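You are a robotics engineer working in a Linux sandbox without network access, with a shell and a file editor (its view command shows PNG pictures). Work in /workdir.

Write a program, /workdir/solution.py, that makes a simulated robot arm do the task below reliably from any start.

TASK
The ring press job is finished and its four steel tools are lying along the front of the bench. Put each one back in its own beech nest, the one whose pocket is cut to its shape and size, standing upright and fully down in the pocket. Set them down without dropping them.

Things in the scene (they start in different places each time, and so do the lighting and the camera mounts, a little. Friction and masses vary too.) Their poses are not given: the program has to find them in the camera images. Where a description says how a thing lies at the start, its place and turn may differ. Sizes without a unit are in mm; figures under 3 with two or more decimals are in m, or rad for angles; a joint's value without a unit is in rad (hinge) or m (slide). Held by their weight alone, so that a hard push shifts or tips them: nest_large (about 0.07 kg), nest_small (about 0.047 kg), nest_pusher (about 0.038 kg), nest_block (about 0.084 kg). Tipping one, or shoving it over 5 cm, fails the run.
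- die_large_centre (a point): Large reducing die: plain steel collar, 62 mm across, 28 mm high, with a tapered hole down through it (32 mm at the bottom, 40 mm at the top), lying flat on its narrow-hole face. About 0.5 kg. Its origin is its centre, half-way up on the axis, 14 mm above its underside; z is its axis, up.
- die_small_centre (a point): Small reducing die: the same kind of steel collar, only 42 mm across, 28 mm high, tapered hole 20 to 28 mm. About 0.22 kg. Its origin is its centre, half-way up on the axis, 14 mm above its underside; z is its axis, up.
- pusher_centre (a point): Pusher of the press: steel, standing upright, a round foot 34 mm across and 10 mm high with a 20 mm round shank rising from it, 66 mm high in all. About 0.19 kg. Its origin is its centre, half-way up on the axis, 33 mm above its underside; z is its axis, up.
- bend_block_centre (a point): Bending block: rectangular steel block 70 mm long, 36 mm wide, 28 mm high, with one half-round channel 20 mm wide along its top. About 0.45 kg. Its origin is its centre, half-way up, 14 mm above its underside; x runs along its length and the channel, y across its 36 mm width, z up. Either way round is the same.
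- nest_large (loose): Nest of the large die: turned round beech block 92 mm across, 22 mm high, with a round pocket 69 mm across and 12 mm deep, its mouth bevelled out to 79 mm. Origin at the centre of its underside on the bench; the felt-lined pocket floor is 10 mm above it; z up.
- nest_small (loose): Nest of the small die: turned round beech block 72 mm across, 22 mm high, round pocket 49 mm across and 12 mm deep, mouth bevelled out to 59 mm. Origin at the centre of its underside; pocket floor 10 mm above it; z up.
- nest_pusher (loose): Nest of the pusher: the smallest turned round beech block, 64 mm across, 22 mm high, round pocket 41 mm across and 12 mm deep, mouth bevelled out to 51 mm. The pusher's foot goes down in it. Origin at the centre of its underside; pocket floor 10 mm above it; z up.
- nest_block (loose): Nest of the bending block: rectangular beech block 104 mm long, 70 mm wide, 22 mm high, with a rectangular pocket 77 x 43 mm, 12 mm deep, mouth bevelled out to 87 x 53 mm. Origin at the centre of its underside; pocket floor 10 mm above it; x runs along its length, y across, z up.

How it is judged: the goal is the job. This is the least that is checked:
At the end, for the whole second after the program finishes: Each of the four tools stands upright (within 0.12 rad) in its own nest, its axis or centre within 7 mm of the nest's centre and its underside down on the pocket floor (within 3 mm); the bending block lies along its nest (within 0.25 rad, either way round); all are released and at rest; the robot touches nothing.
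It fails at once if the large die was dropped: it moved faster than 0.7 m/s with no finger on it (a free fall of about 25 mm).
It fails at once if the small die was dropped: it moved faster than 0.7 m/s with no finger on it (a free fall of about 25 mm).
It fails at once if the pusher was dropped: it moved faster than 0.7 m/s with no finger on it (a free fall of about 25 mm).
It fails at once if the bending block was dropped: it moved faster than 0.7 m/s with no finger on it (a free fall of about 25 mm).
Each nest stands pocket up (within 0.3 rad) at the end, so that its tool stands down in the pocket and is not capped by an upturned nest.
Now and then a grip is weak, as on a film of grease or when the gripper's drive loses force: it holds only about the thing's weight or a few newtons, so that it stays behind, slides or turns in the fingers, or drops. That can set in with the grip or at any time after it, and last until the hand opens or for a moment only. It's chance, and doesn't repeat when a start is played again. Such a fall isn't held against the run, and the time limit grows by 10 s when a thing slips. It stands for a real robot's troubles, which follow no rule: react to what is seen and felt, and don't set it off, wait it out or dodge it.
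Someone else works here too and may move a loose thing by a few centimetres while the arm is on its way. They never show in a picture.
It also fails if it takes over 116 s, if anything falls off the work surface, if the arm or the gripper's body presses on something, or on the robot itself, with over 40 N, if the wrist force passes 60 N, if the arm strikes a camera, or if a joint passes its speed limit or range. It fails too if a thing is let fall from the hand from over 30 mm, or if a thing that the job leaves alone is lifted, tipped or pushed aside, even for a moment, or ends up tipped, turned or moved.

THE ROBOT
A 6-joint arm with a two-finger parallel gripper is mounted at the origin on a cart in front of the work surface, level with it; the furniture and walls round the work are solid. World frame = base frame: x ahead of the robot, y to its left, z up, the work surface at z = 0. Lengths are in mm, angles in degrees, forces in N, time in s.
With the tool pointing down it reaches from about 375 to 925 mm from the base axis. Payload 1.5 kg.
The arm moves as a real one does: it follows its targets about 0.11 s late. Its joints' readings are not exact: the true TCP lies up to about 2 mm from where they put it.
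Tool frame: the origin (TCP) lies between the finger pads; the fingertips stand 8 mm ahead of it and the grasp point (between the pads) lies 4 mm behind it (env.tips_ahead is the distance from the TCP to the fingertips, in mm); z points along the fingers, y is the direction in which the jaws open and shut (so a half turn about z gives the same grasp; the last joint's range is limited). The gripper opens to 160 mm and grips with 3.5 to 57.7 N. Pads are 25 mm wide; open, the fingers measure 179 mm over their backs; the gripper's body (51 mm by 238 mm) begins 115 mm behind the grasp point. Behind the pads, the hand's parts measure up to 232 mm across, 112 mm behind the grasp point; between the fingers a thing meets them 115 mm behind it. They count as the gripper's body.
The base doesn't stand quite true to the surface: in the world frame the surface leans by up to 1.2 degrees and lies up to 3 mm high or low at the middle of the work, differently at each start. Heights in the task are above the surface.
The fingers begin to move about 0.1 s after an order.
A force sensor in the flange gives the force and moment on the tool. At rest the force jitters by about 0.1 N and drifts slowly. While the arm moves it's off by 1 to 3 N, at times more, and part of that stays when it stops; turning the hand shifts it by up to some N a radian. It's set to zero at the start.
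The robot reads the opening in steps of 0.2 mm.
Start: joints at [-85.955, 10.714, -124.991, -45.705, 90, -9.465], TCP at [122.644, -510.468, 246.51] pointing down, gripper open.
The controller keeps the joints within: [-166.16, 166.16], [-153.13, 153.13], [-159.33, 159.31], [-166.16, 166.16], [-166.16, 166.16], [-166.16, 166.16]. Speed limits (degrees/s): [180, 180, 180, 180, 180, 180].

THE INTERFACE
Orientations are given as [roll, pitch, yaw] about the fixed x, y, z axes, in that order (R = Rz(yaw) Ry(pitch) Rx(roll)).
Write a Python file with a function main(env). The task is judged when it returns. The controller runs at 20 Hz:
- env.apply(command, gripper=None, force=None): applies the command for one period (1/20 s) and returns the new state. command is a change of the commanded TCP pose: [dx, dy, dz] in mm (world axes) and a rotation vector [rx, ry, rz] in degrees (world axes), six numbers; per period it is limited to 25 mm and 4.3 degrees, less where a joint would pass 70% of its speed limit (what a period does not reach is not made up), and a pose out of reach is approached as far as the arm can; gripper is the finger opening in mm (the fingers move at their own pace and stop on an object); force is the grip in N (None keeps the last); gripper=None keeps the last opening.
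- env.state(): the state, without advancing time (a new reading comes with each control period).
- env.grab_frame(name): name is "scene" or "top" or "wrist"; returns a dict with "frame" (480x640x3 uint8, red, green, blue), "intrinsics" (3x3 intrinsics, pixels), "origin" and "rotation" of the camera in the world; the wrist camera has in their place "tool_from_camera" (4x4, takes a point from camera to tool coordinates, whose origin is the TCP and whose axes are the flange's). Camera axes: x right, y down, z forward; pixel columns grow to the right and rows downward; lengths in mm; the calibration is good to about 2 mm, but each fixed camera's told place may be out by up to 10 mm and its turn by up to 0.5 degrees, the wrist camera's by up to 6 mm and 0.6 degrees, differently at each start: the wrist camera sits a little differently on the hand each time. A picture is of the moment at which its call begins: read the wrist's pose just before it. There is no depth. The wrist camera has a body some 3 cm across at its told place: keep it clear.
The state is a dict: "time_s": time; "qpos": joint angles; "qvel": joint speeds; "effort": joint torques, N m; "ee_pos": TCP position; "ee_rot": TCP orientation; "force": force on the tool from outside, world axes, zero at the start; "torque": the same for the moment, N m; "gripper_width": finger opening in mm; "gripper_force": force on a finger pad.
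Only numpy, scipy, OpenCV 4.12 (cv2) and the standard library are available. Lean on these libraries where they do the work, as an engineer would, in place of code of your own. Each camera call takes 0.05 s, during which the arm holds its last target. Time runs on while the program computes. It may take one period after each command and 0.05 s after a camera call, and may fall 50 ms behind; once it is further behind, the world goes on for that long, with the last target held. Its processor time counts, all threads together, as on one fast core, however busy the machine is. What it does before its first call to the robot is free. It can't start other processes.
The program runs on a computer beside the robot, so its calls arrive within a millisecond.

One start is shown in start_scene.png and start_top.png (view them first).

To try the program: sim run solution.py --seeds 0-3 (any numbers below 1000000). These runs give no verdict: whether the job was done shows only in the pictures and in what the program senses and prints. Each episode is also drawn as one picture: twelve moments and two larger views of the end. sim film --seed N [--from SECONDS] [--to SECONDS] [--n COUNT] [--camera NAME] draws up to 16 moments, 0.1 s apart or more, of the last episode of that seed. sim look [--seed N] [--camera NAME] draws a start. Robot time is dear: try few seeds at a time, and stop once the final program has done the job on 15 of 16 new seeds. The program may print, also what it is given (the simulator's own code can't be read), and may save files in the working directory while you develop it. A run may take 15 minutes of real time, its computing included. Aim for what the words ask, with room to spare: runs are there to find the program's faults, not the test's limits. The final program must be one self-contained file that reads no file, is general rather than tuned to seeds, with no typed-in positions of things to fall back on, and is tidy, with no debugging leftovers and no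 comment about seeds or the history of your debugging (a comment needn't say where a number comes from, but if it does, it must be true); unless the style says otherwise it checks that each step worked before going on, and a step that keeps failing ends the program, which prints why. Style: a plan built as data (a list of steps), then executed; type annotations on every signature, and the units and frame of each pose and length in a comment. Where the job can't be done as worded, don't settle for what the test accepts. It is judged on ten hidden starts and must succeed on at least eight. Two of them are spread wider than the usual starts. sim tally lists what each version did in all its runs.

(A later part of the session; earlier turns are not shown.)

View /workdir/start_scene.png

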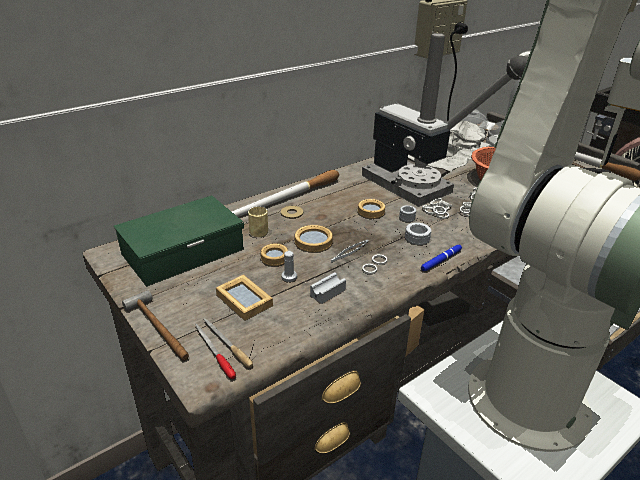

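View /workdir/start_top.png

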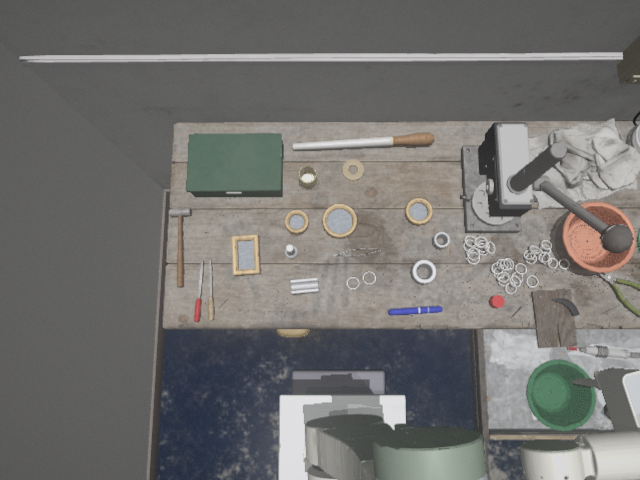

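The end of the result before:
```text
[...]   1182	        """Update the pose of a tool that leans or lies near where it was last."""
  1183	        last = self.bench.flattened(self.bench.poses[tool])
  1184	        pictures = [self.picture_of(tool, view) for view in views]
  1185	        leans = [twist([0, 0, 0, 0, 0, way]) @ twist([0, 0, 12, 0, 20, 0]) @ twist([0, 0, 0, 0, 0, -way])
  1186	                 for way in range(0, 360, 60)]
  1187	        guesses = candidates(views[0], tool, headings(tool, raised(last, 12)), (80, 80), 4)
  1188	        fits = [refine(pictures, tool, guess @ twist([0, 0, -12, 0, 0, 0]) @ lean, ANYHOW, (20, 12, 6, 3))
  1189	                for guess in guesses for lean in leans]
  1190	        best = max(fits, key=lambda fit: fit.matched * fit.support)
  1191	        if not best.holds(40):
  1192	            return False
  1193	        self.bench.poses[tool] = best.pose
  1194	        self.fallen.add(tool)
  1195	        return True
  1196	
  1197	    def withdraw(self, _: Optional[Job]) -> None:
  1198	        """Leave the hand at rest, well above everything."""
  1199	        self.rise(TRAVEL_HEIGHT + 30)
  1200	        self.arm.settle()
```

```bash
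cd /workdir; cp solution.py dev/before_split.py; cat > dev/tail.py <<'E'
# ---------------------------------------------------------------------------- looking

ON_BENCH = (15, 15, 2, 0, 0, 8)  # mm and deg: doubt in the pose of a thing that stands flat
IN_POCKET = (3, 3, 0, 0, 0, 4)  # the same for a tool in its nest
IN_HAND = (2, 2, 3, 4, 4, 2)  # the same for a tool in the fingers
SLIDING = (0.3, 0.3, 8, 0, 0, 0)  # the same for one that may have slid down between them
ANYHOW = (10, 10, 10, 15, 15, 15)  # the same for a tool that has fallen
LEANING = (4, 4, 1, 1, 1, 3)  # the same once its lean is known


class Overview:
    """The top camera's picture, and where it shows the things."""

    def __init__(self, shot: Shot) -> None:
        self.frame = shot["frame"]
        tone = warmth(self.frame)
        view = View(tone, np.array(shot["intrinsics"]), pose_of(shot["origin"], shot["rotation"]),
                    np.zeros(tone.shape, np.uint8))
        level = np.median(middle_of(view.overhead((*MAP_CENTRE, 0), MAP_HALF, CELL).tone))
        self.view = replace(view, tone=np.clip((tone - level) / TOP_CONTRAST, -1.1, 1.5))
        self.poses = self.find_all()  # world frame, as far as the camera's told place is right

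    def find_all(self) -> dict[Shape, Pose]:
        """World poses of all the things; each is blanked out of the picture once it is found."""
        view, found = self.view, {}
        for shape in sorted(THINGS, key=lambda thing: (-thing.tone, -thing.radius)):
            guesses = candidates(view, shape, pose_of((*MAP_CENTRE, 0)), MAP_HALF, 8)
            poses = [refine([view], shape, guess, (15, 15, 0, 0, 0, 8), (3, 2)).pose for guess in guesses]
            ratings = [likeness(view, shape, pose) for pose in poses]
            if max(ratings) < 0.5:
                raise Setback(f"the top camera does not show the {shape.name}")
            found[shape] = poses[int(np.argmax(ratings))]
            view = replace(view, tone=view.tone * (view.cover(found[shape], shape.solids) == 0))
        return found

    def vantages(self) -> list[Pose]:
        """World hand poses from which the wrist camera sees the things, at different yaws."""
        spots = np.array([pose[:2, 3] for pose in self.poses.values()])
        middle, span = (spots.max(axis=0) + spots.min(axis=0)) / 2, np.ptp(spots, axis=0)
        return [pose_of((*(middle + span * share), SURVEY_HEIGHT), (180, 0, yaw))
                for share, yaw in (((0.0, -0.25), -35), ((0.1, 0.0), 0), ((0.0, 0.25), 40))]

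    def clutter(self, measured: dict[Shape, Pose]) -> Array:
        """Map of clutter heights (mm), with the camera lined up on the things' measured world poses."""
        def corrected(change: Array) -> View:
            """The view with its camera moved by change (mm, deg, camera frame)."""
            return replace(self.view, camera=self.view.camera @ twist(change))

        pixels = self.view.project(np.array([self.poses[shape][:3, 3] for shape in THINGS]))
        points = np.array([measured[shape][:3, 3] for shape in THINGS])
        doubt = np.array([8, 8, 8, 0.4, 0.4, 0.4])  # mm, deg
        change = least_squares(
            lambda trial: np.r_[(corrected(trial).project(points) - pixels).ravel(), 0.3 * trial / doubt],
            np.zeros(6), loss="soft_l1", f_scale=0.3).x
        things = sum(self.view.cover(self.poses[shape], shape.solids) for shape in THINGS)
        return map_clutter(self.frame, corrected(change), cv2.dilate(np.minimum(things, 1), disc(2)))


class Eyes:
    """The wrist camera, which keeps the poses on the bench up to date."""

    def __init__(self, arm: Arm, bench: Bench) -> None:
        self.arm, self.bench = arm, bench
        self.mount = np.eye(4)  # pose of the camera, hand frame
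        self.level = 0.0  # warmth of the bench

    def snap(self) -> tuple[Shot, State]:
        """Bring the hand to rest and take a picture; also gives the robot's state."""
        self.arm.settle(2.0)
        state = self.arm.state = self.arm.env.state()
        return self.arm.env.grab_frame("wrist"), state

    def view_of(self, shot: Shot, state: State) -> View:
        """A picture taken in this state, with the hand's own parts hidden."""
        hand = pose_of(state["ee_pos"], state["ee_rot"])
        tone = np.clip((warmth(shot["frame"]) - self.level) / WRIST_CONTRAST, -1.1, 1.5)
        view = View(tone, np.array(shot["intrinsics"]), hand @ self.mount, np.zeros(tone.shape, np.uint8))
        return view.without(view.cover(hand, hand_parts(state["gripper_width"])))

    def look(self) -> View:
        """A fresh view."""
        return self.view_of(*self.snap())

    def calibrate(self, shots: Sequence[tuple[Shot, State]]) -> None:
        """Solve for the camera's mount, the bench's surface and the things' poses."""
        bench = self.bench
        self.level = float(np.median([warmth(shot["frame"][:240:4, ::4]) for shot, _ in shots]))
        pad_view, pad_edges = self.mount_by_pads(shots)
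        views = [self.view_of(shot, state) for shot, state in shots]
        hands = [pose_of(state["ee_pos"], state["ee_rot"]) for _, state in shots]
        sightings = self.sight(views)
        shapes = list(dict.fromkeys(shape for _, shape, _ in sightings))
        if len(shapes) < 4:
            raise Setback("the wrist camera shows too few of the things")
        first_mount, first_poses = self.mount, dict(bench.poses)
        # The unknowns (mm, deg, pixels): six of the mount, the bench's height and its two leans,
        # then x, y, yaw and swell of each thing.
        doubt = np.r_[[4.0] * 3, [0.5] * 3, 4, 1, 1, np.tile((30, 30, 30, SWELL), len(shapes))]

        def adopt(change: Array) -> None:
            """Take these values for the unknowns."""
            self.mount = pad_view.camera = first_mount @ twist(change[:6])
            bench.surface = twist([*MAP_CENTRE, *change[6:9], 0])
            for shape, (x, y, yaw, _) in zip(shapes, change[9:].reshape(-1, 4)):
                bench.poses[shape] = bench.flattened(first_poses[shape] @ twist([x, y, 0, 0, 0, yaw]))
            for view, hand in zip(views, hands):
                view.camera = hand @ self.mount

        def misfits(change: Array, scale: float) -> Array:
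            """What is left unexplained (pixels) by these values of the unknowns."""
            adopt(change)
            swells = dict(zip(shapes, change[12::4]))
            pixels = [edges.misfit(view, bench.poses[shape]) + swells[shape]
                      for view, shape, edges in sightings]
            pixels.append(pad_edges.misfit(pad_view, np.eye(4)))
            return np.r_[tempered(np.concatenate(pixels), scale), change / doubt]

        best = np.zeros(len(doubt))
        for leniency in (10.0, 1.0):  # pixels
            best = least_squares(misfits, best, args=(leniency,), method="lm", x_scale="jac",
                                 ftol=1e-3, max_nfev=8 * len(doubt)).x
        adopt(best)
        bench.poses = {shape: bench.flattened(pose) for shape, pose in bench.poses.items()}

    def mount_by_pads(self, shots: Sequence[tuple[Shot, State]]) -> tuple[View, Edges]:
        """Place the camera by the dark finger pads; gives their view (hand frame) and their edges."""
        first, state = shots[0]
        told = np.array(first["tool_from_camera"])
        brightest = np.max([shot["frame"].mean(axis=2) for shot, _ in shots], axis=0)
        light = np.log(brightest.astype(np.float32) + 4)
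        view = View(np.clip((light - np.median(light)) / 0.6 + 1, -1.2, 0.3),
                    np.array(first["intrinsics"]), told, np.zeros(light.shape, np.uint8))
        rubber = pads(state["gripper_width"])
        fit = max((refine([view], rubber, pose_of(shift), (6, 6, 6, 0, 0, 0), (14, 8, 4, 3))
                   for shift in ((0, 0, 0), *lattice((-3, 3), (-3, 3), (0,)))),
                  key=lambda trial: trial.support)
        if fit.support < 0.5:
            raise Setback("the wrist camera does not show the finger pads")
        self.mount = np.linalg.inv(fit.pose) @ told
        return view, find_edges(view, rubber, fit.pose, 3)

    def sight(self, views: Sequence[View]) -> list[tuple[View, Shape, Edges]]:
        """Find the things in the views; keep the sightings of each that agree with its last one."""
        poses, sightings = self.bench.poses, []
        for shape in THINGS:
            seen = []
            for view in views:
                picture = self.picture_of(shape, view)
                edges = find_edges(picture, shape, poses[shape], 2)
                fit = self.search(picture, shape, 65) if edges.visible > 0.35 * edges.total else None
                if fit is not None:
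                    poses[shape] = refine([picture], shape, fit.pose, (15, 15, 10, 0, 0, 8), (3,)).pose
                    seen.append((view, poses[shape], find_edges(picture, shape, poses[shape], 3)))
            for view, pose, edges in seen:
                change = np.linalg.inv(poses[shape]) @ pose
                if np.linalg.norm(change[:2, 3]) < 12:
                    edges.points[:, :2] *= np.sign(change[0, 0])  # it may have been seen end for end
                    sightings.append((view, shape, edges))
        return sightings

    def picture_of(self, shape: Shape, view: View) -> View:
        """The view, with the felt and the other tools hidden if shape is a tool: they look alike."""
        if shape not in NESTS:
            for other, pose in self.bench.poses.items():
                if other is not shape:
                    view = view.without(view.window(other, pose) if other in NESTS
                                        else view.cover(pose, other.solids))
        return view

    def measure(self, view: View, tool: Shape, guess: Pose, doubt: Sequence[float],
                reach: float = 9) -> Fit:
        """Fit a tool within reach (pixels) of a world pose that is out by about doubt (mm, deg)."""
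        return refine([self.picture_of(tool, view)], tool, guess, doubt, (reach, 5, 3))

    def search(self, picture: View, shape: Shape, within: float) -> Optional[Fit]:
        """Find a thing standing on the bench within (mm, world x and y) of where it was."""
        bench = self.bench
        fits = [refine([picture], shape, bench.flattened(pose), ON_BENCH)
                for pose in candidates(picture, shape, bench.flattened(bench.poses[shape]), (within,) * 2, 3)]
        rated = [(fit.support + likeness(picture, shape, fit.pose), fit) for fit in fits if fit.holds()]
        rating, best = max(rated, key=lambda pair: pair[0], default=(0.0, None))
        return best if rating > 1.45 else None

    def locate(self, view: View, shape: Shape, within: float = 70.0) -> bool:
        """Update the pose of a thing that stands on the bench, up to within (mm) from where it was."""
        picture = self.picture_of(shape, view)
        fit = refine([picture], shape, self.bench.flattened(self.bench.poses[shape]), ON_BENCH)
        if not fit.holds() or fit.support < 0.5 or likeness(picture, shape, fit.pose) < 0.6:
            fit = self.search(picture, shape, within)
        if fit is not None:
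            self.bench.poses[shape] = fit.pose
        return fit is not None

    def locate_nest(self, view: View, job: Job, tool_pose: Pose, within: float = 70.0) -> bool:
        """Locate a nest within (mm) of where it was, partly hidden by its tool at a world pose."""
        tool = cv2.dilate(view.cover(tool_pose, job.tool.solids), disc(3))
        return self.locate(view.without(tool), job.nest, within)

    def locate_leaning(self, views: Sequence[View], tool: Shape) -> bool:
        """Update the pose of a tool that has come to rest on something, near where it was."""
        last = raised(self.bench.flattened(self.bench.poses[tool]), 12)
        pictures = [self.picture_of(tool, view) for view in views]
        leans = [twist([0, 0, 0, 20 * np.cos(way), 20 * np.sin(way), 0]) for way in np.arange(6) * np.pi / 3]
        fits = [refine(pictures, tool, guess @ lean, ANYHOW, (20, 12, 6, 3))
                for guess in candidates(views[0], tool, last, (80, 80), 4) for lean in leans]
        best = max(fits, key=lambda fit: fit.matched * fit.support)
        if best.holds(40):
            self.bench.poses[tool] = best.pose
        return best.holds(40)

    def any_moved(self, view: View, shapes: Sequence[Shape]) -> bool:
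        """Whether any of these things is plainly not where it was; updates the poses of those."""
        before = dict(self.bench.poses)
        for shape in shapes:
            edges = find_edges(view, shape, before[shape], 3)
            if edges.visible > 0.6 * edges.total and len(edges.points) < 0.5 * edges.total:
                self.locate(view, shape)
        return not all(agree(self.bench.poses[shape], before[shape]) for shape in shapes)


# ---------------------------------------------------------------------------- moving about

class Pilot:
    """Takes the hand about the bench, round or over whatever is in the way."""

    def __init__(self, arm: Arm, bench: Bench) -> None:
        self.arm, self.bench = arm, bench

    def rise(self, height: float) -> None:
        """Go straight up, if need be, until the fingertips are height (mm) above the bench."""
        short = height + TIPS - self.bench.heights_of(self.arm.target[:3, 3])
        if short > 1:
            self.arm.move(raised(self.arm.target, short), TRAVEL_SPEED / 2)

    def swing(self, goal: Pose) -> None:
        """Go to a world hand pose high above the bench, straight but for keeping within reach."""
        path = np.linspace(coordinates(self.arm.target), coordinates(goal), 40)
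        radius = np.linalg.norm(path[1:, :2], axis=1, keepdims=True)
        path[1:, :2] *= np.maximum(radius, REACH[0] + 20) / radius
        self.arm.follow(path, TRAVEL_SPEED)

    def travel(self, goal: Pose, tool: Optional[Shape] = None, in_hand: Optional[Pose] = None) -> None:
        """Go to a world hand pose, empty or with a tool that is held at in_hand (hand frame)."""
        arm = self.arm
        heights = self.bench.relief(tool)
        lowest = finger_points(arm.opening)  # mm, hand frame
        if tool:
            underside = transform(in_hand, np.vstack(tool.solids))
            underside[:, 2] = underside[:, 2].max()
            lowest = np.vstack([lowest, underside, underside * (0.5, 0.5, 1)])
        start, end = coordinates(arm.target), coordinates(goal)
        path = np.linspace(start, end, int(np.linalg.norm(end[:2] - start[:2]) / 8) + 12)
        path[:, :2] = self.route(path[:, :2], heights, tool)
        path[:, 5] = self.yaws(path, heights)
        path[:, 2] += self.lifts(path, widened(np.minimum(heights, TRAVEL_HEIGHT), 5 if tool else 15), lowest)
        speed = CARRY_SPEED if tool else TRAVEL_SPEED
        if path[0, 2] > start[2] + 1:
            arm.follow(np.array([start, path[0]]), speed)
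        arm.follow(path, speed)
        if path[-1, 2] > end[2] + 0.01:
            arm.follow(np.array([path[-1], end]), speed / 2)

    @staticmethod
    def route(line: Array, heights: Array, tool: Optional[Shape]) -> Array:
        """The best of many bowed versions of a straight line (mm, world x, y) on a map of heights (mm).

        A carried tool keeps clear of high things and, where it can, stays over bare bench.
        """
        chord = line[-1] - line[0]
        phase = np.linspace(0, np.pi, len(line))
        bows = np.array([a * np.sin(phase) + b * np.sin(2 * phase)
                         for a in np.linspace(-0.4, 0.4, 21) for b in np.linspace(-0.2, 0.2, 11)])
        paths = line + bows[..., None] * (-chord[1], chord[0])
        toll = 1 + 50.0 * ~in_reach(paths) + 20 * (look_up(heights, paths) >= TALL)
        if tool:
            to_high = look_up(distances_to(heights >= CARRY_HEIGHT - GRIP_DEPTH), paths) - tool.radius
            to_anything = look_up(distances_to(heights > 0), paths) - tool.radius
            toll += 20 * np.clip(1 - to_high / 30, 0, 2) ** 2 + 2 * np.clip(1 - to_anything / 12, 0, 2)
        lengths = np.linalg.norm(np.gradient(paths, axis=1), axis=2)
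        return paths[np.argmin(np.sum(toll * lengths, axis=1))]

    def yaws(self, path: Array, heights: Array) -> Array:
        """Yaws (deg, world) along rows of hand coordinates, on a map of heights (mm).

        The last joint turns evenly, early or late: whichever gives the gripper's body most room.
        """
        room, neutral = Room(self.bench, heights), neutral_yaw(path)
        share = np.linspace(0, 1, len(path))
        options = [neutral + np.interp(timing, (0, 1), (path[:, 5] - neutral)[[0, -1]])
                   for timing in (share, 2 * share, 2 * share - 1)]
        return min(options, key=lambda yaws: sum(
            room.crowding(pose_of(row[:3], (*row[3:5], yaw)), BODY_POINTS)
            for row, yaw in zip(path[::3], yaws[::3])))

    def lifts(self, path: Array, heights: Array, lowest: Array) -> Array:
        """How far (mm) to raise rows of hand coordinates to clear a map of heights (mm).

        lowest (mm, hand frame) are the points that must clear it, with room for a tool to slide.
        """
        lifts = np.zeros(len(path))
        for index, row in enumerate(path):
            points = transform(pose_of(row[:3], row[3:]), lowest)
            gaps = self.bench.heights_of(points) - look_up(heights, points)
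            lifts[index] = max(0.0, GRIP_DEPTH + 2 - gaps.min())
        return ndimage.uniform_filter1d(ndimage.maximum_filter1d(lifts, 11), 5)


# ---------------------------------------------------------------------------- the steps

class Worker:
    """The steps of the plan. Each checks its own result and raises Setback if it is bad."""

    def __init__(self, env: Any) -> None:
        self.arm, self.bench = Arm(env), Bench()
        self.eyes, self.pilot = Eyes(self.arm, self.bench), Pilot(self.arm, self.bench)
        self.overview: Optional[Overview] = None
        self.grip = Grip(0, 0)  # the grip in use
        self.in_hand = np.eye(4)  # pose of the held tool, hand frame
        self.turn = 0  # deg, nest frame: the yaw at which it is to be seated
        self.leaning: set[Shape] = set()  # tools that do not stand flat on the bench
        self.seated: set[Job] = set()

    def scan(self, _: Optional[Job]) -> None:
        """Find everything roughly with the top camera."""
        self.overview = Overview(self.arm.env.grab_frame("top"))

    def survey(self, _: Optional[Job]) -> None:
        """Measure everything with the wrist camera, and map the clutter."""
        shots = []
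        for vantage in self.overview.vantages():
            self.pilot.swing(vantage)
            shots.append(self.eyes.snap())
        self.bench.poses = dict(self.overview.poses)
        self.eyes.calibrate(shots)
        self.bench.clutter = self.overview.clutter(self.bench.poses)

    def approach(self, job: Job) -> None:
        """Bring the open hand over the tool, until a fresh look shows that nothing has moved."""
        tool, arm, poses = job.tool, self.arm, self.bench.poses
        others = [shape for other in JOBS if other is not job and other not in self.seated
                  for shape in (other.nest, other.tool)]
        for _ in range(4):
            self.grip = self.choose_grip(job)
            expected = poses[tool]
            grasp = expected @ self.grip.hand_on(tool)
            if np.linalg.norm(grasp[:2, 3] - arm.target[:2, 3]) > 60:
                self.pilot.rise(TRAVEL_HEIGHT - 30)
            arm.jaws(self.grip.opening, GRIP_FORCE)
            self.pilot.travel(backed_off(grasp, GRIP_DEPTH + 28))
            arm.wait_for_jaws()
            view = self.eyes.look()
            disturbed = self.eyes.any_moved(view, others)
            if tool in self.leaning:
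                fit = self.eyes.measure(view, tool, expected, LEANING)
                if not fit.holds(18):
                    raise Setback("it does not lean as it was last seen to")
                poses[tool] = fit.pose
            elif not self.eyes.locate(view, tool):
                raise Setback("it is not where it was last seen")
            if agree(poses[tool], expected) and not disturbed:
                return
        raise Setback("things do not keep still")

    def pick(self, job: Job) -> None:
        """Grip the tool, lift it and see how it sits in the fingers."""
        tool, arm = job.tool, self.arm
        grasp = self.bench.poses[tool] @ self.grip.hand_on(tool)
        arm.move(backed_off(grasp, GRIP_DEPTH + 4), HOVER_SPEED)
        arm.move(grasp, NEAR_SPEED)
        arm.settle()
        arm.jaws(0, GRIP_FORCE)
        arm.wait_for_jaws()
        if abs(arm.opening - self.grip.width) > 2.5:
            raise Setback(f"the fingers closed to {arm.opening:.0f} mm, not {self.grip.width:.0f} mm")
        arm.held_width = arm.opening
        self.in_hand = np.linalg.inv(self.grip.hand_on(tool))
        arm.move(raised(grasp, CARRY_HEIGHT), LIFT_SPEED)
        if tool in self.leaning:
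            self.leaning.remove(tool)
            upright = raised(self.bench.flattened(arm.target @ self.in_hand), CARRY_HEIGHT + 20)
            arm.move(self.hand_for(upright), LIFT_SPEED)
        view = self.eyes.look()
        fit = self.eyes.measure(view, tool, arm.pose @ self.in_hand, IN_HAND)
        change = difference(np.linalg.inv(arm.pose) @ fit.pose, self.in_hand)  # mm, deg, hand frame
        if fit.refuted or change[2] > 4 or np.linalg.norm(change[3:]) > 6:
            raise Setback("it slid or turned in the fingers")
        if arm.grip_is_weak:
            raise Setback("the grip has gone weak")
        self.in_hand[0, 3] += change[0]

    def carry(self, job: Job) -> None:
        """Take the tool over its nest, until a fresh look shows it right above the pocket."""
        arm, eyes = self.arm, self.eyes
        for _ in range(4):
            room = Room(self.bench, self.bench.relief(job.tool))
            self.turn = self.choose_seating(job, room, self.grip, coordinates(arm.target)[5])[1]
            above = raised(self.bench.seat(job, self.turn), CARRY_HEIGHT - POCKET_FLOOR)
            self.pilot.travel(self.hand_for(above), job.tool, self.in_hand)
            view = eyes.look()
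            if not eyes.locate_nest(view, job, arm.pose @ self.in_hand):
                aside = raised(arm.target @ pose_of((-70, 0, 0)), 15)  # the tool no longer hides it
                self.pilot.travel(aside, job.tool, self.in_hand)
                view = eyes.look()
                if not eyes.locate_nest(view, job, arm.pose @ self.in_hand, 100):
                    raise Setback(f"the {job.nest.name} is not where it was last seen")
            above = raised(self.bench.seat(job, self.turn), CARRY_HEIGHT - POCKET_FLOOR)
            if agree(above, arm.pose @ self.in_hand):
                slide = self.slide(job, view)
                if slide > 2:
                    self.in_hand = self.in_hand @ pose_of((0, 0, -slide))
                return
        raise Setback(f"it cannot be lined up with the {job.nest.name}")

    def seat(self, job: Job) -> None:
        """Lower the tool until the pocket floor takes it, and let go."""
        seat = self.bench.seat(job, self.turn)
        landing = self.hand_for(seat)
        self.arm.move(raised(landing, 17), NEAR_SPEED)
        self.arm.settle()
        short = self.arm.feel_down(landing)
        if short > 3.5 and short - self.slide(job, self.eyes.look()) > 3.5:
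            raise Setback(f"it met something {short:.0f} mm above the pocket floor")
        self.release(job, seat)

    def inspect(self, job: Job) -> None:
        """See that the tool stands in the pocket."""
        if not self.seen_seated(self.eyes.look(), job):
            raise Setback("it is not down in its pocket")

    def withdraw(self, _: Optional[Job]) -> None:
        """Leave the hand at rest, well above everything."""
        self.pilot.rise(TRAVEL_HEIGHT + 30)
        self.arm.settle()

    def set_down(self, job: Job) -> None:
        """Empty the hand; a tool still in it is put on the nearest bare patch of bench."""
        tool, arm, bench = job.tool, self.arm, self.bench
        if arm.held_width is not None:
            short = CARRY_HEIGHT - bench.heights_of((arm.target @ self.in_hand)[:3, 3])
            if short > 1:
                arm.move(raised(arm.target, short), LIFT_SPEED)
            place = bench.bare_place(tool, arm.target @ self.in_hand)
            landing = self.hand_for(place)
            self.pilot.travel(raised(landing, CARRY_HEIGHT), tool, self.in_hand)
            arm.move(raised(landing, GRIP_DEPTH + 4), LIFT_SPEED)
            arm.settle(2.0)
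            arm.feel_down(landing)
            self.release(job, place)
        elif arm.opening < self.grip.opening - JAW_GAP:
            self.release(job, bench.flattened(arm.pose @ np.linalg.inv(self.grip.hand_on(tool))))

    def find_again(self, job: Job) -> None:
        """Find the tool and its nest, from near where the tool was or else from the vantages."""
        tool, arm, eyes = job.tool, self.arm, self.eyes
        self.leaning.discard(tool)
        self.pilot.rise(TRAVEL_HEIGHT)
        arm.jaws(FULL_OPENING)
        vantages = self.overview.vantages()
        last = self.bench.flattened(self.bench.poses[tool])[:3, 3]  # mm, world
        inward = vantages[1][:2, 3] - last[:2]
        views = []
        for aside in (0, 70):  # mm
            place = last[:2] + aside * inward / np.linalg.norm(inward)
            place *= max(1.0, REACH[0] / np.linalg.norm(place))
            yaw = coordinates(arm.target)[5] + neutral_yaw(place) - neutral_yaw(arm.target[:3, 3])
            arm.move(pose_of((*place, last[2] + TRAVEL_HEIGHT + TIPS), (180, 0, yaw)), TRAVEL_SPEED / 2)
            arm.wait_for_jaws()
            views.append(eyes.look())
            if self.seen_seated(views[-1], job):
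                return
            for nest in NESTS:
                eyes.locate(views[-1], nest, 40)
            if eyes.locate(views[-1], tool, 90):
                return
        if eyes.locate_leaning(views, tool):
            self.leaning.add(tool)
            return
        self.pilot.rise(SURVEY_HEIGHT - 20)
        for vantage in vantages:
            self.pilot.swing(vantage)
            view = eyes.look()
            eyes.locate(view, job.nest, 300)
            if eyes.locate(view, tool, 300):
                return
        raise Setback("it is not seen standing or leaning anywhere")

    def choose_grip(self, job: Job) -> Grip:
        """The grip that leaves the hand most room, at the tool and at the nest."""
        room = Room(self.bench, self.bench.relief(job.tool))
        costs, yaws = {}, {}
        for grip in job.grips:
            hand = self.bench.poses[job.tool] @ grip.hand_on(job.tool)
            yaws[grip] = coordinates(hand)[5]
            turning = abs(yaws[grip] - coordinates(self.arm.target)[5]) / 200
            costs[grip] = room.cost(hand, grip.opening) + grip.cost + turning
        return min(sorted(costs, key=costs.get)[:8],
                   key=lambda grip: costs[grip] + self.choose_seating(job, room, grip, yaws[grip])[0])

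    def choose_seating(self, job: Job, room: Room, grip: Grip, yaw: float) -> tuple[float, int]:
        """Cost and yaw (deg, nest frame) of the best seating, for a hand that comes at yaw (deg, world)."""
        options = []
        for turn in job.seatings:
            hand = self.bench.seat(job, turn) @ grip.hand_on(job.tool)
            options.append((room.cost(hand, grip.opening) + abs(coordinates(hand)[5] - yaw) / 60, turn))
        return min(options)

    def hand_for(self, tool_pose: Pose) -> Pose:
        """World pose of the hand that puts the held tool at a world pose."""
        return tool_pose @ np.linalg.inv(self.in_hand)

    def slide(self, job: Job, view: View) -> float:
        """How far (mm) the view shows the held tool to have slid down in the fingers."""
        held = self.arm.pose @ self.in_hand
        fit = self.eyes.measure(view, job.tool, held, SLIDING, 14)
        if fit.refuted:
            raise Setback("it is not seen in the fingers as it was gripped")
        return float(held[2, 3] - fit.pose[2, 3]) if fit.holds(5) else 0.0

    def release(self, job: Job, pose: Pose) -> None:
        """Open the fingers on the tool, which is at about this world pose, and lift them clear."""
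        self.arm.held_width = None
        self.bench.poses[job.tool] = pose
        self.arm.jaws(self.grip.opening)
        self.arm.wait_for_jaws()
        self.arm.move(backed_off(self.arm.target, GRIP_DEPTH + 35), HOVER_SPEED)

    def seen_seated(self, view: View, job: Job) -> bool:
        """Whether the view shows the tool upright in its pocket; if so the job is done."""
        if not self.eyes.locate_nest(view, job, self.bench.seat(job, 0)):
            return False
        seat = self.bench.seat(job, 0)
        fit = self.eyes.measure(view, job.tool, seat, IN_POCKET)
        offset = (np.linalg.inv(seat) @ fit.pose)[:2, 3]  # mm, nest frame
        if not fit.holds(12) or np.abs(offset).max() > 4.5:
            return False
        self.bench.poses[job.tool] = fit.pose
        self.seated.add(job)
        print(f"The {job.tool.name} is in its nest, {np.linalg.norm(offset):.1f} mm off centre.")
        return True


# ---------------------------------------------------------------------------- the plan

@dataclass(frozen=True)
class Step:
    """One entry of the plan: what to do, and for which tool if for any."""
    action: Callable[[Worker, Any], None]
    job: Optional[Job] = None

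    def __str__(self) -> str:
        return self.action.__name__ + (f" ({self.job.tool.name})" if self.job else "")


def steps_for(job: Job) -> list[Step]:
    """The steps that put one tool away."""
    return [Step(action, job) for action in
            (Worker.approach, Worker.pick, Worker.carry, Worker.seat, Worker.inspect)]


def build_plan() -> list[Step]:
    """The whole job."""
    return [Step(Worker.scan), Step(Worker.survey),
            *(step for job in JOBS for step in steps_for(job)), Step(Worker.withdraw)]


def replan(failed: Step, rest: list[Step]) -> list[Step]:
    """The plan after a failed step: empty the hand, find the tool and start its job again."""
    job = failed.job
    if job is None:
        return [failed, *rest]
    return [Step(Worker.set_down, job), Step(Worker.find_again, job), *steps_for(job),
            *(step for step in rest if step.job is not job)]


def main(env: Any) -> None:
    """Carry out the plan, and give up on a step or a tool that keeps failing."""
    cv2.setNumThreads(1)
    worker, plan = Worker(env), build_plan()
    failures: Counter[Optional[Job]] = Counter()
    while plan:
        step = plan.pop(0)
        if step.job in worker.seated:
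            continue
        try:
            step.action(worker, step.job)
        except Setback as setback:
            failures[step.job] += 1
            if failures[step.job] >= ATTEMPTS:
                print(f"Giving up at {step}: {setback}.")
                return
            print(f"Trying again after {step}: {setback}.")
            plan = replan(step, plan)
    print("All four tools are in their nests.")
E
python3 - <<'E'
exec(open('dev/ed.py').read())
between("# ---------------------------------------------------------------------------- the steps",None,open('dev/tail.py').read())
rep("State = dict[str, Any]  # one reading of the robot\n","State = dict[str, Any]  # one reading of the robot\nShot = dict[str, Any]  # one picture, with its camera's calibration\n")
rep("by fitting the outline of its known shape to the picture. All fitting is done on\nlog(red / blue),","by fitting the outline of its known shape to the picture. Things are fitted in\nlog(red / blue),")
rep("TURN_SPEED = 70.0  # deg/s\n","TURN_SPEED, TILT_SPEED = 70.0, 28.0  # deg/s\n")
rep("TRAVEL_SPEED, CARRY_SPEED, NEAR_SPEED, TOUCH_SPEED = 280.0, 150.0, 22.0, 8.0  # mm/s\n","TRAVEL_SPEED, CARRY_SPEED, HOVER_SPEED, LIFT_SPEED = 280.0, 150.0, 100.0, 70.0  # mm/s\nNEAR_SPEED, TOUCH_SPEED = 22.0, 8.0  # mm/s, where contact is possible and where it is meant\n")
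rep("JAW_GAP = 8.0","FULL_OPENING = 160.0  # mm\nJAW_GAP = 8.0")
rep("ATTEMPTS = 5  # per tool","ATTEMPTS = 5  # failed steps, for one tool, that end the program")
between("def difference(","# ---------------------------------------------------------------------------- the bench","")
rep('''def transform(''','''def backed_off(hand: Pose, distance: float) -> Pose:
    """The hand pose drawn back by distance (mm) along its own fingers."""
    return hand @ pose_of((0, 0, -distance))


def difference(goal: Pose, start: Pose) -> Array:
    """Shift (mm) and rotation vector (deg), in the axes of their parent frame, from start to goal."""
    turn = Rotation.from_matrix(goal[:3, :3] @ start[:3, :3].T).as_rotvec(degrees=True)
    return np.r_[goal[:3, 3] - start[:3, 3], turn]


def agree(first: Pose, second: Pose) -> bool:
    """Whether two poses in the same frame are within 6 mm and 4 deg of each other."""
    change = difference(first, second)
    return bool(np.linalg.norm(change[:3]) < 6 and np.linalg.norm(change[3:]) < 4)


def transform(''')
between("def tilt_of(","def in_reach","")
rep('''    def height(self) -> float:
''','''    def height(self) -> float:
        """Of its top above its underside, mm."""
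''')
rep('''    def radius(self) -> float:
''','''    def radius(self) -> float:
        """Of the circle round its footprint, mm."""
''')
rep('''    cost: float = 0.0
''','''    cost: float = 0.0  # against choosing it

    @property
    def opening(self) -> float:
        """Of the fingers on their way past the tool, mm."""
        return self.width + 2 * JAW_GAP

    def hand_on(self, tool: Shape) -> Pose:
        """Pose of the hand in the frame of the tool it grips."""
        return pose_of((0, 0, tool.height - GRIP_DEPTH + TIPS), (180, 0, self.turn))
''')
rep('''BODY_POINTS = np''','''def hand_parts(opening: float) -> list[Array]:
    """Convex parts (mm, hand frame) that enclose what the wrist camera sees of the hand."""
    parts = [lattice((-40, 10), (-130, 130), (-118, -112))]
    for side in (1, -1):
        tip = lattice((-14, 14), side * (opening / 2 + np.array([-1, 11])), (TIPS + 1,))
        root = lattice((-16, 16), side * (opening / 2 + np.array([-1, 16])), (-118,))
        parts.append(np.vstack([tip, root]))
    return parts


BODY_POINTS = np''')
between("def candidates(","    margin = max(",'''def candidates(view: View, shape: Shape, near: Pose, half: Sequence[float], count: int) -> list[Pose]:
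    """The likeliest world poses of a thing: near, turned any way and shifted by up to half (mm)."""
    centre = transform(near, np.array([0, 0, shape.height / 2]))
''')
rep('''    for stance in stances:
        tones, near = template(plan, shape, stance)
        kernel = ((tones - tones[near].mean()) * near)[patch]
''','''    for yaw in range(0, 1 if shape.is_round else 180, 12):
        stance = near @ twist([0, 0, 0, 0, 0, yaw])
        tones, region = template(plan, shape, stance)
        kernel = ((tones - tones[region].mean()) * region)[patch]
''')
between("def headings(","# ---------------------------------------------------------------------------- the arm","")
rep("self.target = self.pose  # where the hand has been told to be","self.target = self.pose  # world frame: where the hand has been told to be")
rep('''    def pose(self) -> Pose:
''','''    def pose(self) -> Pose:
        """Of the hand, world frame."""
''')
rep('''    def force(self) -> Array:
''','''    def force(self) -> Array:
        """On the hand, N, world axes."""
''')
rep('''    def opening(self) -> float:
        return float(self.state''','''    def opening(self) -> float:
        """Of the fingers, mm."""
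        return float(self.state''')
rep('''    def grip_is_weak(self) -> bool:
''','''    def grip_is_weak(self) -> bool:
        """Whether a tool is held with less force than was ordered."""
''')
rep('"""Spend one period going to goal; trim (mm, deg) corrects a standing error."""','"""Spend one period going to a world pose; trim (mm, deg, world axes) corrects an error."""')
rep('"""Order a finger opening (mm) without waiting for it."""','"""Order a finger opening (mm) and a grip force (N), without waiting for them."""')
rep('"""Move straight to goal at up to speed (mm/s)."""','"""Move straight to a world pose at up to speed (mm/s)."""')
rep('''        if self.held_width is None:
            return
        if self.opening < self.held_width - 3:
            self.held_width = None
''','''        if self.held_width is not None and self.opening < self.held_width - 3:
            self.held_width = None
            self.send(raised(self.target, max(0.0, self.pose[2, 3] + 6 - self.target[2, 3])))
''')
rep('"""Give up the move if the fingers have closed past the tool they held."""','"""Give up the move, and hop clear, if the fingers have closed past the tool they held."""')
rep('''        times = np.r_[0, np.cumsum(np.maximum(np.linalg.norm(steps[:, :3], axis=1) / speed,
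                                              np.linalg.norm(steps[:, 3:], axis=1) / TURN_SPEED) + 1e-6)]
''','''        durations = np.max([np.linalg.norm(steps[:, :3], axis=1) / speed,
                            np.linalg.norm(steps[:, 3:5], axis=1) / TILT_SPEED,
                            np.abs(steps[:, 5]) / TURN_SPEED], axis=0)
        times = np.r_[0, np.cumsum(durations + 1e-6)]
''')
rep('"""Move along rows of hand coordinates at up to speed (mm/s), touching nothing."""','"""Move along rows of hand coordinates (mm, deg, world) at up to speed (mm/s), touching nothing."""')
between("    def standing(self","        heights = self.clutter.copy()",'''    def flattened(self, pose: Pose) -> Pose:
        """The world pose stood upright on the bench, with the same x, y and yaw."""
        upright = self.surface @ twist([0, 0, 0, 0, 0, np.degrees(np.arctan2(pose[1, 0], pose[0, 0]))])
        upright[:3, 3] = pose[:3, 3]
        return raised(upright, -self.heights_of(pose[:3, 3]))

    def seat(self, job: Job, turn: float) -> Pose:
        """World pose of the tool when it stands in its nest, at a yaw (deg, nest frame)."""
        return self.poses[job.nest] @ twist([0, 0, POCKET_FLOOR, 0, 0, turn])

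    def bare_place(self, tool: Shape, near: Pose) -> Pose:
        """World pose for the tool on the bare patch of bench nearest to a world pose."""
        shifts = lattice(np.arange(-200, 201, 5), np.arange(-200, 201, 5), (0,))  # mm, world
        spots = near[:3, 3] + shifts
        room = look_up(distances_to(self.relief(tool) > 0), spots) - tool.radius
        cost = np.linalg.norm(shifts, axis=1) + 20 * np.maximum(12 - room, 0) + 1000 * ~in_reach(spots)
        return self.flattened(pose_of(shifts[cost.argmin()]) @ near)

    def relief(self, left_out: Optional[Shape]) -> Array:
        """Map of the height (mm above the bench) of everything but the thing left out."""
''')
rep("if shape not in left_out:","if shape is not left_out:")
rep('''def widened(''','''def distances_to(cells: Array) -> Array:
    """Bench map of the distance (mm) to the nearest of the marked cells."""
    return ndimage.distance_transform_edt(~cells) * CELL


def widened(''')
rep('''    def plan(image: Array) -> Array:
''','''    def plan(image: Array) -> Array:
        """The image redrawn as a bench map."""
''')
rep("((12, 22), (27, 40), (37, 85)):","((12, 22), (27, 40), (37, 85)):  # mm")
rep("for margin, weight in ((2.5, 30), (7.5, 6), (15, 1), (25, 0.3))]","for margin, weight in ((2.5, 30), (7.5, 6), (15, 1), (25, 0.3))]  # margins in mm")
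rep('"""Cost of the hand\'s points (mm, hand frame) being in or near things; 0 if far off."""','"""Cost, at a world hand pose, of points (mm, hand frame) being in or near things."""')
rep('"""Rates how near the hand comes to the things in a map of heights."""','"""Rates how near the hand comes to the things in a map of heights (mm above the bench)."""')
rep('''    def pose_at(trial: Array) -> Pose:
''','''    def pose_at(trial: Array) -> Pose:
        """World pose for a trial change."""
''')
rep('''    def misfits(trial: Array) -> Array:
''','''    def misfits(trial: Array) -> Array:
        """Distances (pixels) from the outline to its edges."""
''')
rep('''    def support(self) -> float:
''','''    def support(self) -> float:
        """Share of the visible outline that lies on an edge."""
''')
rep('''    def refuted(self) -> bool:
''','''    def refuted(self) -> bool:
        """Whether the picture speaks against this pose."""
''')
save()
E
sed -n 1,330p solution.py; awk 'length>112' solution.py; python3 -m pyflakes solution.py; python3 - <<'E'
import ast
t=ast.parse(open('/workdir/solution.py').read())
src=open('/workdir/solution.py').read()
import re
for n in ast.walk(t):
    if isinstance(n,ast.FunctionDef):
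        if n.returns is None or any(a.annotation is None and a.arg!='self' for a in n.args.args): print('annot',n.name)
        if len(re.findall(r'\b'+n.name+r'\b',src))<2: print('unused',n.name)
    if isinstance(n,ast.Name) and n.id.isupper() and len(re.findall(r'\b'+n.id+r'\b',src))<2: print('unused',n.id)
E
```

```text
"""Put the four press tools back into their beech nests.

The top camera finds the tools, the nests and the clutter roughly. The wrist camera, calibrated
on the finger pads and on the things themselves, then measures each thing just before it is
needed, by fitting the outline of its known shape to the picture. Things are fitted in
log(red / blue), in which steel is cool, beech is warm and shadows vanish.

Lengths are in mm, angles in degrees, forces in N and times in s. The world frame is the robot's
base frame; the hand frame is the robot's tool frame. A thing's own frame has its origin at the
centre of its underside, with z up.
"""
from __future__ import annotations

import itertools
from collections import Counter
from dataclasses import dataclass, field, replace
from functools import cached_property
from typing import Any, Callable, Optional, Sequence

import cv2
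import numpy as np
from scipy import ndimage
from scipy.optimize import least_squares
from scipy.spatial.transform import Rotation

Array = np.ndarray
Pose = np.ndarray  # 4x4 rigid transform, translation in mm
State = dict[str, Any]  # one reading of the robot
Shot = dict[str, Any]  # one picture, with its camera's calibration

PERIOD = 0.05  # s, one control period
REACH = (385.0, 900.0)  # mm from the base axis, hand pointing down
TURN_SPEED, TILT_SPEED = 70.0, 28.0  # deg/s
TURN_RANGE = 148.0  # deg of hand yaw either way from the middle of the last joint's range
WRIST_OFFSET = 88.0  # mm from the plane of the arm to the TCP
TRAVEL_SPEED, CARRY_SPEED, HOVER_SPEED, LIFT_SPEED = 280.0, 150.0, 100.0, 70.0  # mm/s
NEAR_SPEED, TOUCH_SPEED = 22.0, 8.0  # mm/s, where contact is possible and where it is meant
GRIP_FORCE = 40.0  # N
BUMP_FORCE = 14.0  # N, a change that stops a move which should touch nothing
TOUCH_FORCE = 2.8  # N, a rise that shows a tool has landed
FULL_OPENING = 160.0  # mm
JAW_GAP = 8.0  # mm between each open pad and the tool
TIPS = 8.0  # mm along hand z from the TCP to the fingertips
GRIP_DEPTH = 12.0  # mm of a tool's top that the fingers cover
POCKET_FLOOR = 10.0  # mm above a nest's underside
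CARRY_HEIGHT = 37.0  # mm from the bench to a carried tool: over a nest even if the tool slides
LAST_STRETCH = 90.0  # mm: this near its goal, a tool is carried on even in a weak grip
TRAVEL_HEIGHT = 100.0  # mm from the bench to the tips of the empty hand
SURVEY_HEIGHT = 260.0  # mm, world z of the TCP
TALL = 250.0  # mm, height assumed for bulky things
CELL = 2.5  # mm, side of a cell of the bench map
MAP_CENTRE, MAP_HALF = (560.0, 0.0), (350.0, 560.0)  # mm, world x, y: the reach in front
TOP_CONTRAST, WRIST_CONTRAST = 0.12, 0.2  # log(red / blue) from the bench down to steel
SWELL = 0.3  # pixels by which glare or shade may make a whole outline look larger or smaller
ATTEMPTS = 5  # failed steps, for one tool, that end the program


class Setback(Exception):
    """A step did not work."""


# ---------------------------------------------------------------------------- geometry

def pose_of(position: Sequence[float], angles: Sequence[float] = (0, 0, 0)) -> Pose:
    """Pose from a position (mm) and roll, pitch, yaw (deg)."""
    pose = np.eye(4)
    pose[:3, :3] = Rotation.from_euler("xyz", angles, degrees=True).as_matrix()
    pose[:3, 3] = position
    return pose


def twist(change: Sequence[float]) -> Pose:
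    """Pose from a shift (mm) followed by a rotation vector (deg), six numbers."""
    pose = np.eye(4)
    pose[:3, :3] = cv2.Rodrigues(np.radians(np.asarray(change[3:], float)))[0]
    pose[:3, 3] = change[:3]
    return pose


def raised(pose: Pose, height: float) -> Pose:
    """The pose moved up by height (mm, world z)."""
    return twist([0, 0, height, 0, 0, 0]) @ pose


def backed_off(hand: Pose, distance: float) -> Pose:
    """The hand pose drawn back by distance (mm) along its own fingers."""
    return hand @ pose_of((0, 0, -distance))


def difference(goal: Pose, start: Pose) -> Array:
    """Shift (mm) and rotation vector (deg), in the axes of their parent frame, from start to goal."""
    turn = Rotation.from_matrix(goal[:3, :3] @ start[:3, :3].T).as_rotvec(degrees=True)
    return np.r_[goal[:3, 3] - start[:3, 3], turn]


def agree(first: Pose, second: Pose) -> bool:
    """Whether two poses in the same frame are within 6 mm and 4 deg of each other."""
    change = difference(first, second)
    return bool(np.linalg.norm(change[:3]) < 6 and np.linalg.norm(change[3:]) < 4)


def transform(pose: Pose, points: Array) -> Array:
    """Points (mm) taken from the pose's own frame to its parent frame."""
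    return points @ pose[:3, :3].T + pose[:3, 3]


def in_reach(points: Array) -> Array:
    """Whether the hand, pointing down, can get to points (mm, world)."""
    radius = np.linalg.norm(points[..., :2], axis=-1)
    return (radius > REACH[0]) & (radius < REACH[1])


def neutral_yaw(points: Array) -> Array:
    """Hand yaw (deg, world) at which the last joint is at zero, for TCP positions (mm, world)."""
    radius = np.linalg.norm(points[..., :2], axis=-1)
    return np.degrees(np.arctan2(points[..., 1], points[..., 0]) - np.arcsin(WRIST_OFFSET / radius))


def coordinates(hand: Pose) -> Array:
    """x, y, z (mm) and roll, pitch, yaw (deg) of a world hand pose, unwrapped for interpolation."""
    roll, pitch, yaw = Rotation.from_matrix(hand[:3, :3]).as_euler("xyz", degrees=True)
    middle = neutral_yaw(hand[:3, 3])
    return np.r_[hand[:3, 3], roll % 360, pitch, middle + (yaw - middle + 180) % 360 - 180]


def rings(diameter: float, *heights: float) -> Array:
    """Points (mm) on circles about the z axis."""
    turns = np.linspace(0, 2 * np.pi, 48, endpoint=False)
    return np.array([(diameter / 2 * np.cos(a), diameter / 2 * np.sin(a), z)
                     for z in heights for a in turns])


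def lattice(xs: Sequence[float], ys: Sequence[float], zs: Sequence[float]) -> Array:
    """All points (mm) with these coordinates."""
    return np.array(list(itertools.product(xs, ys, zs)), float)


def rectangles(length: float, width: float, *heights: float) -> Array:
    """Corners (mm) of rectangles about the z axis, their length along x."""
    return lattice((-length / 2, length / 2), (-width / 2, width / 2), heights)


# ---------------------------------------------------------------------------- the things

@dataclass(frozen=True, eq=False)
class Shape:
    """A thing as the cameras see it; all points in mm, in the thing's own frame."""
    name: str
    solids: tuple[Array, ...]  # convex parts, whose union is the thing
    window: tuple[Array, ...]  # rims through all of which one sees the bench or the felt
    tone: int  # +1 if warmer than the bench, -1 if cooler
    is_round: bool = True

    @cached_property
    def height(self) -> float:
        """Of its top above its underside, mm."""
        return float(np.vstack(self.solids)[:, 2].max())

    @cached_property
    def radius(self) -> float:
        """Of the circle round its footprint, mm."""
        return float(np.linalg.norm(np.vstack(self.solids)[:, :2], axis=1).max())


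@dataclass(frozen=True)
class Grip:
    """One way to hold a tool from above."""
    turn: float  # deg, hand yaw in the tool's frame
    width: float  # mm between the pads
    cost: float = 0.0  # against choosing it

    @property
    def opening(self) -> float:
        """Of the fingers on their way past the tool, mm."""
        return self.width + 2 * JAW_GAP

    def hand_on(self, tool: Shape) -> Pose:
        """Pose of the hand in the frame of the tool it grips."""
        return pose_of((0, 0, tool.height - GRIP_DEPTH + TIPS), (180, 0, self.turn))


@dataclass(frozen=True, eq=False)
class Job:
    """A tool, its nest and the ways to hold it."""
    tool: Shape
    nest: Shape
    grips: tuple[Grip, ...]

    @property
    def seatings(self) -> Sequence[int]:
        """Yaws (deg, nest frame) at which the tool fits its nest."""
        return range(0, 360, 15 if self.tool.is_round else 180)


def die(name: str, across: float, hole_bottom: float, hole_top: float) -> Shape:
    """A collar, 28 mm high with chamfered edges, from its diameters (mm)."""
    body = np.vstack([rings(across, 1, 27), rings(across - 2, 0, 28)])
    return Shape(name, (body,), (rings(hole_bottom + 0.3, 1), rings(hole_top - 0.4, 26.5)), -1)


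def round_nest(name: str, across: float, pocket: float) -> Shape:
    """A turned nest, 22 mm high, from its diameters (mm)."""
    body = np.vstack([rings(across, 1.5, 20.5), rings(across - 3, 0, 22)])
    return Shape(name, (body,), (rings(pocket - 1, 10), rings(pocket, 18), rings(pocket + 10, 22)), 1)


def all_round(width: float) -> tuple[Grip, ...]:
    """The grips on a round tool of this diameter (mm)."""
    return tuple(Grip(turn, width) for turn in range(0, 360, 15))


PUSHER = Shape("pusher", (np.vstack([rings(34, 1, 9), rings(32, 0, 10)]),
                          np.vstack([rings(20, 10, 64.8), rings(17.6, 66)])), (), -1)
BLOCK = Shape("bending block", (rectangles(70, 36, 0, 18), lattice((-35, 35), (10, 18), (0, 28)),
                                lattice((-35, 35), (-18, -10), (0, 28))), (), -1, is_round=False)
BLOCK_NEST = Shape("block's nest", (rectangles(104, 70, 0, 22),),
                   (rectangles(76, 42, 10), rectangles(77, 43, 18), rectangles(87, 53, 22)),
                   1, is_round=False)
JOBS = (  # the pusher goes first, as it is the one most in the way of the others
    Job(PUSHER, round_nest("pusher's nest", 64, 41), all_round(20)),
    Job(die("large die", 62, 32, 40), round_nest("large nest", 92, 69), all_round(62)),
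    Job(die("small die", 42, 20, 28), round_nest("small nest", 72, 49), all_round(42)),
    Job(BLOCK, BLOCK_NEST, (Grip(0, 36), Grip(180, 36), Grip(90, 70, 3), Grip(270, 70, 3))),
)
NESTS = tuple(job.nest for job in JOBS)
THINGS = NESTS + tuple(job.tool for job in JOBS)


def pads(opening: float) -> Shape:
    """The dark rubber of the finger pads at this opening (mm), in the hand frame."""
    sides = [(side * opening / 2, side * (opening / 2 + 2.7)) for side in (1, -1)]
    return Shape("pads", tuple(lattice((-11.15, 11.15), ys, (-60.85, 5.15)) for ys in sides), (), -1)


def finger_points(opening: float) -> Array:
    """Points (mm, hand frame) that cover the fingertips at this opening (mm)."""
    ys = np.outer((1, -1), opening / 2 + np.array([0, 5, 10])).ravel()
    return lattice((-12.5, -4, 4, 12.5), ys, (TIPS,))


def hand_parts(opening: float) -> list[Array]:
    """Convex parts (mm, hand frame) that enclose what the wrist camera sees of the hand."""
    parts = [lattice((-40, 10), (-130, 130), (-118, -112))]
    for side in (1, -1):
        tip = lattice((-14, 14), side * (opening / 2 + np.array([-1, 11])), (TIPS + 1,))
        root = lattice((-16, 16), side * (opening / 2 + np.array([-1, 16])), (-118,))
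        parts.append(np.vstack([tip, root]))
    return parts


BODY_POINTS = np.vstack([  # mm, hand frame: undersides of the gripper's body and of the camera
    lattice((-26, 0, 26), np.linspace(-119, 119, 13), (-116,)),
    lattice((65, 85, 105), (-35, -15, 5), (-172,)),
])


# ---------------------------------------------------------------------------- vision

@dataclass
class View:
    """A picture, with the bench at tone 0, steel and felt near -1 and beech above +1."""
    tone: Array
    lens: Array  # 3x3 intrinsics, pixels
    camera: Pose  # world frame
    hidden: Array  # non-zero at the pixels that tell nothing about the thing looked for

    def project(self, points: Array) -> Array:
        """Pixels of points (mm, world)."""
        rays = (points - self.camera[:3, 3]) @ self.camera[:3, :3] @ self.lens.T
        return rays[:, :2] / np.maximum(rays[:, 2:], 1.0)

    def hull(self, pose: Pose, points: Array) -> tuple[Array, Array]:
        """The corners of a convex part's outline: in its own frame (mm), and as pixels."""
        pixels = self.project(transform(pose, points))
        order = cv2.convexHull(pixels.astype(np.float32), returnPoints=False)[:, 0]
        return points[order], pixels[order]

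    def cover(self, pose: Pose, parts: Sequence[Array]) -> Array:
        """For each pixel, how many of the convex parts (mm, frame of pose) cover it."""
        count = np.zeros(self.tone.shape, np.uint8)
        for part in parts:
            corners = np.round(np.clip(self.hull(pose, part)[1], -1e4, 1e4) * 16).astype(np.int32)
            count += cv2.fillConvexPoly(np.zeros_like(count), corners, 1, shift=4)
        return count

    def window(self, shape: Shape, pose: Pose) -> Array:
        """The pixels that see through the thing's hole or down to its felt."""
        return self.cover(pose, shape.window) == max(len(shape.window), 1)

    def without(self, pixels: Array) -> View:
        """This view with more pixels hidden."""
        return replace(self, hidden=self.hidden | (pixels > 0))

    def overhead(self, centre: Sequence[float], half: Sequence[float], cell: float) -> View:
        """The picture redrawn as a plan of the level through centre (mm, world).

        Rows run along world x and columns along world y, cell (mm) apart and out to half (mm).
        """
        camera = pose_of(self.camera[:3, 3], (180, 0, 90))
        focal = (camera[2, 3] - centre[2]) / cell
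        corner = (camera[:2, 3] - centre[:2] + half) / cell
        lens = np.array([[focal, 0, corner[1]], [0, focal, corner[0]], [0, 0, 1]])
        warp = lens @ camera[:3, :3].T @ self.camera[:3, :3] @ np.linalg.inv(self.lens)
        size = (round(2 * half[1] / cell) + 1, round(2 * half[0] / cell) + 1)
        return View(cv2.warpPerspective(self.tone, warp, size), lens, camera,
                    cv2.warpPerspective(self.hidden, warp, size, borderValue=1))


@dataclass
class Edges:
    """Points of a thing's outline, paired with the edges found near them in a view."""
    points: Array  # mm, the thing's frame
    pixels: Array
    normals: Array  # unit vectors in the picture, out of the thing
    total: int  # points on the whole outline
    visible: int  # those that are not hidden
    telling: int  # those that could show an edge, as what lies beyond has a tone of its own

    def misfit(self, view: View, pose: Pose) -> Array:
        """Distances (pixels) from the edges to the outline of the thing at a world pose."""
        return np.sum((view.project(transform(pose, self.points)) - self.pixels) * self.normals, 1)


@dataclass
class Fit:
    """Where a thing was seen, and how well."""
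    pose: Pose  # world frame
    matched: int  # outline points that lie on an edge
    missed: int  # outline points that should, but do not
    visible: int  # outline points that are not hidden
unused main
unused __str__
```

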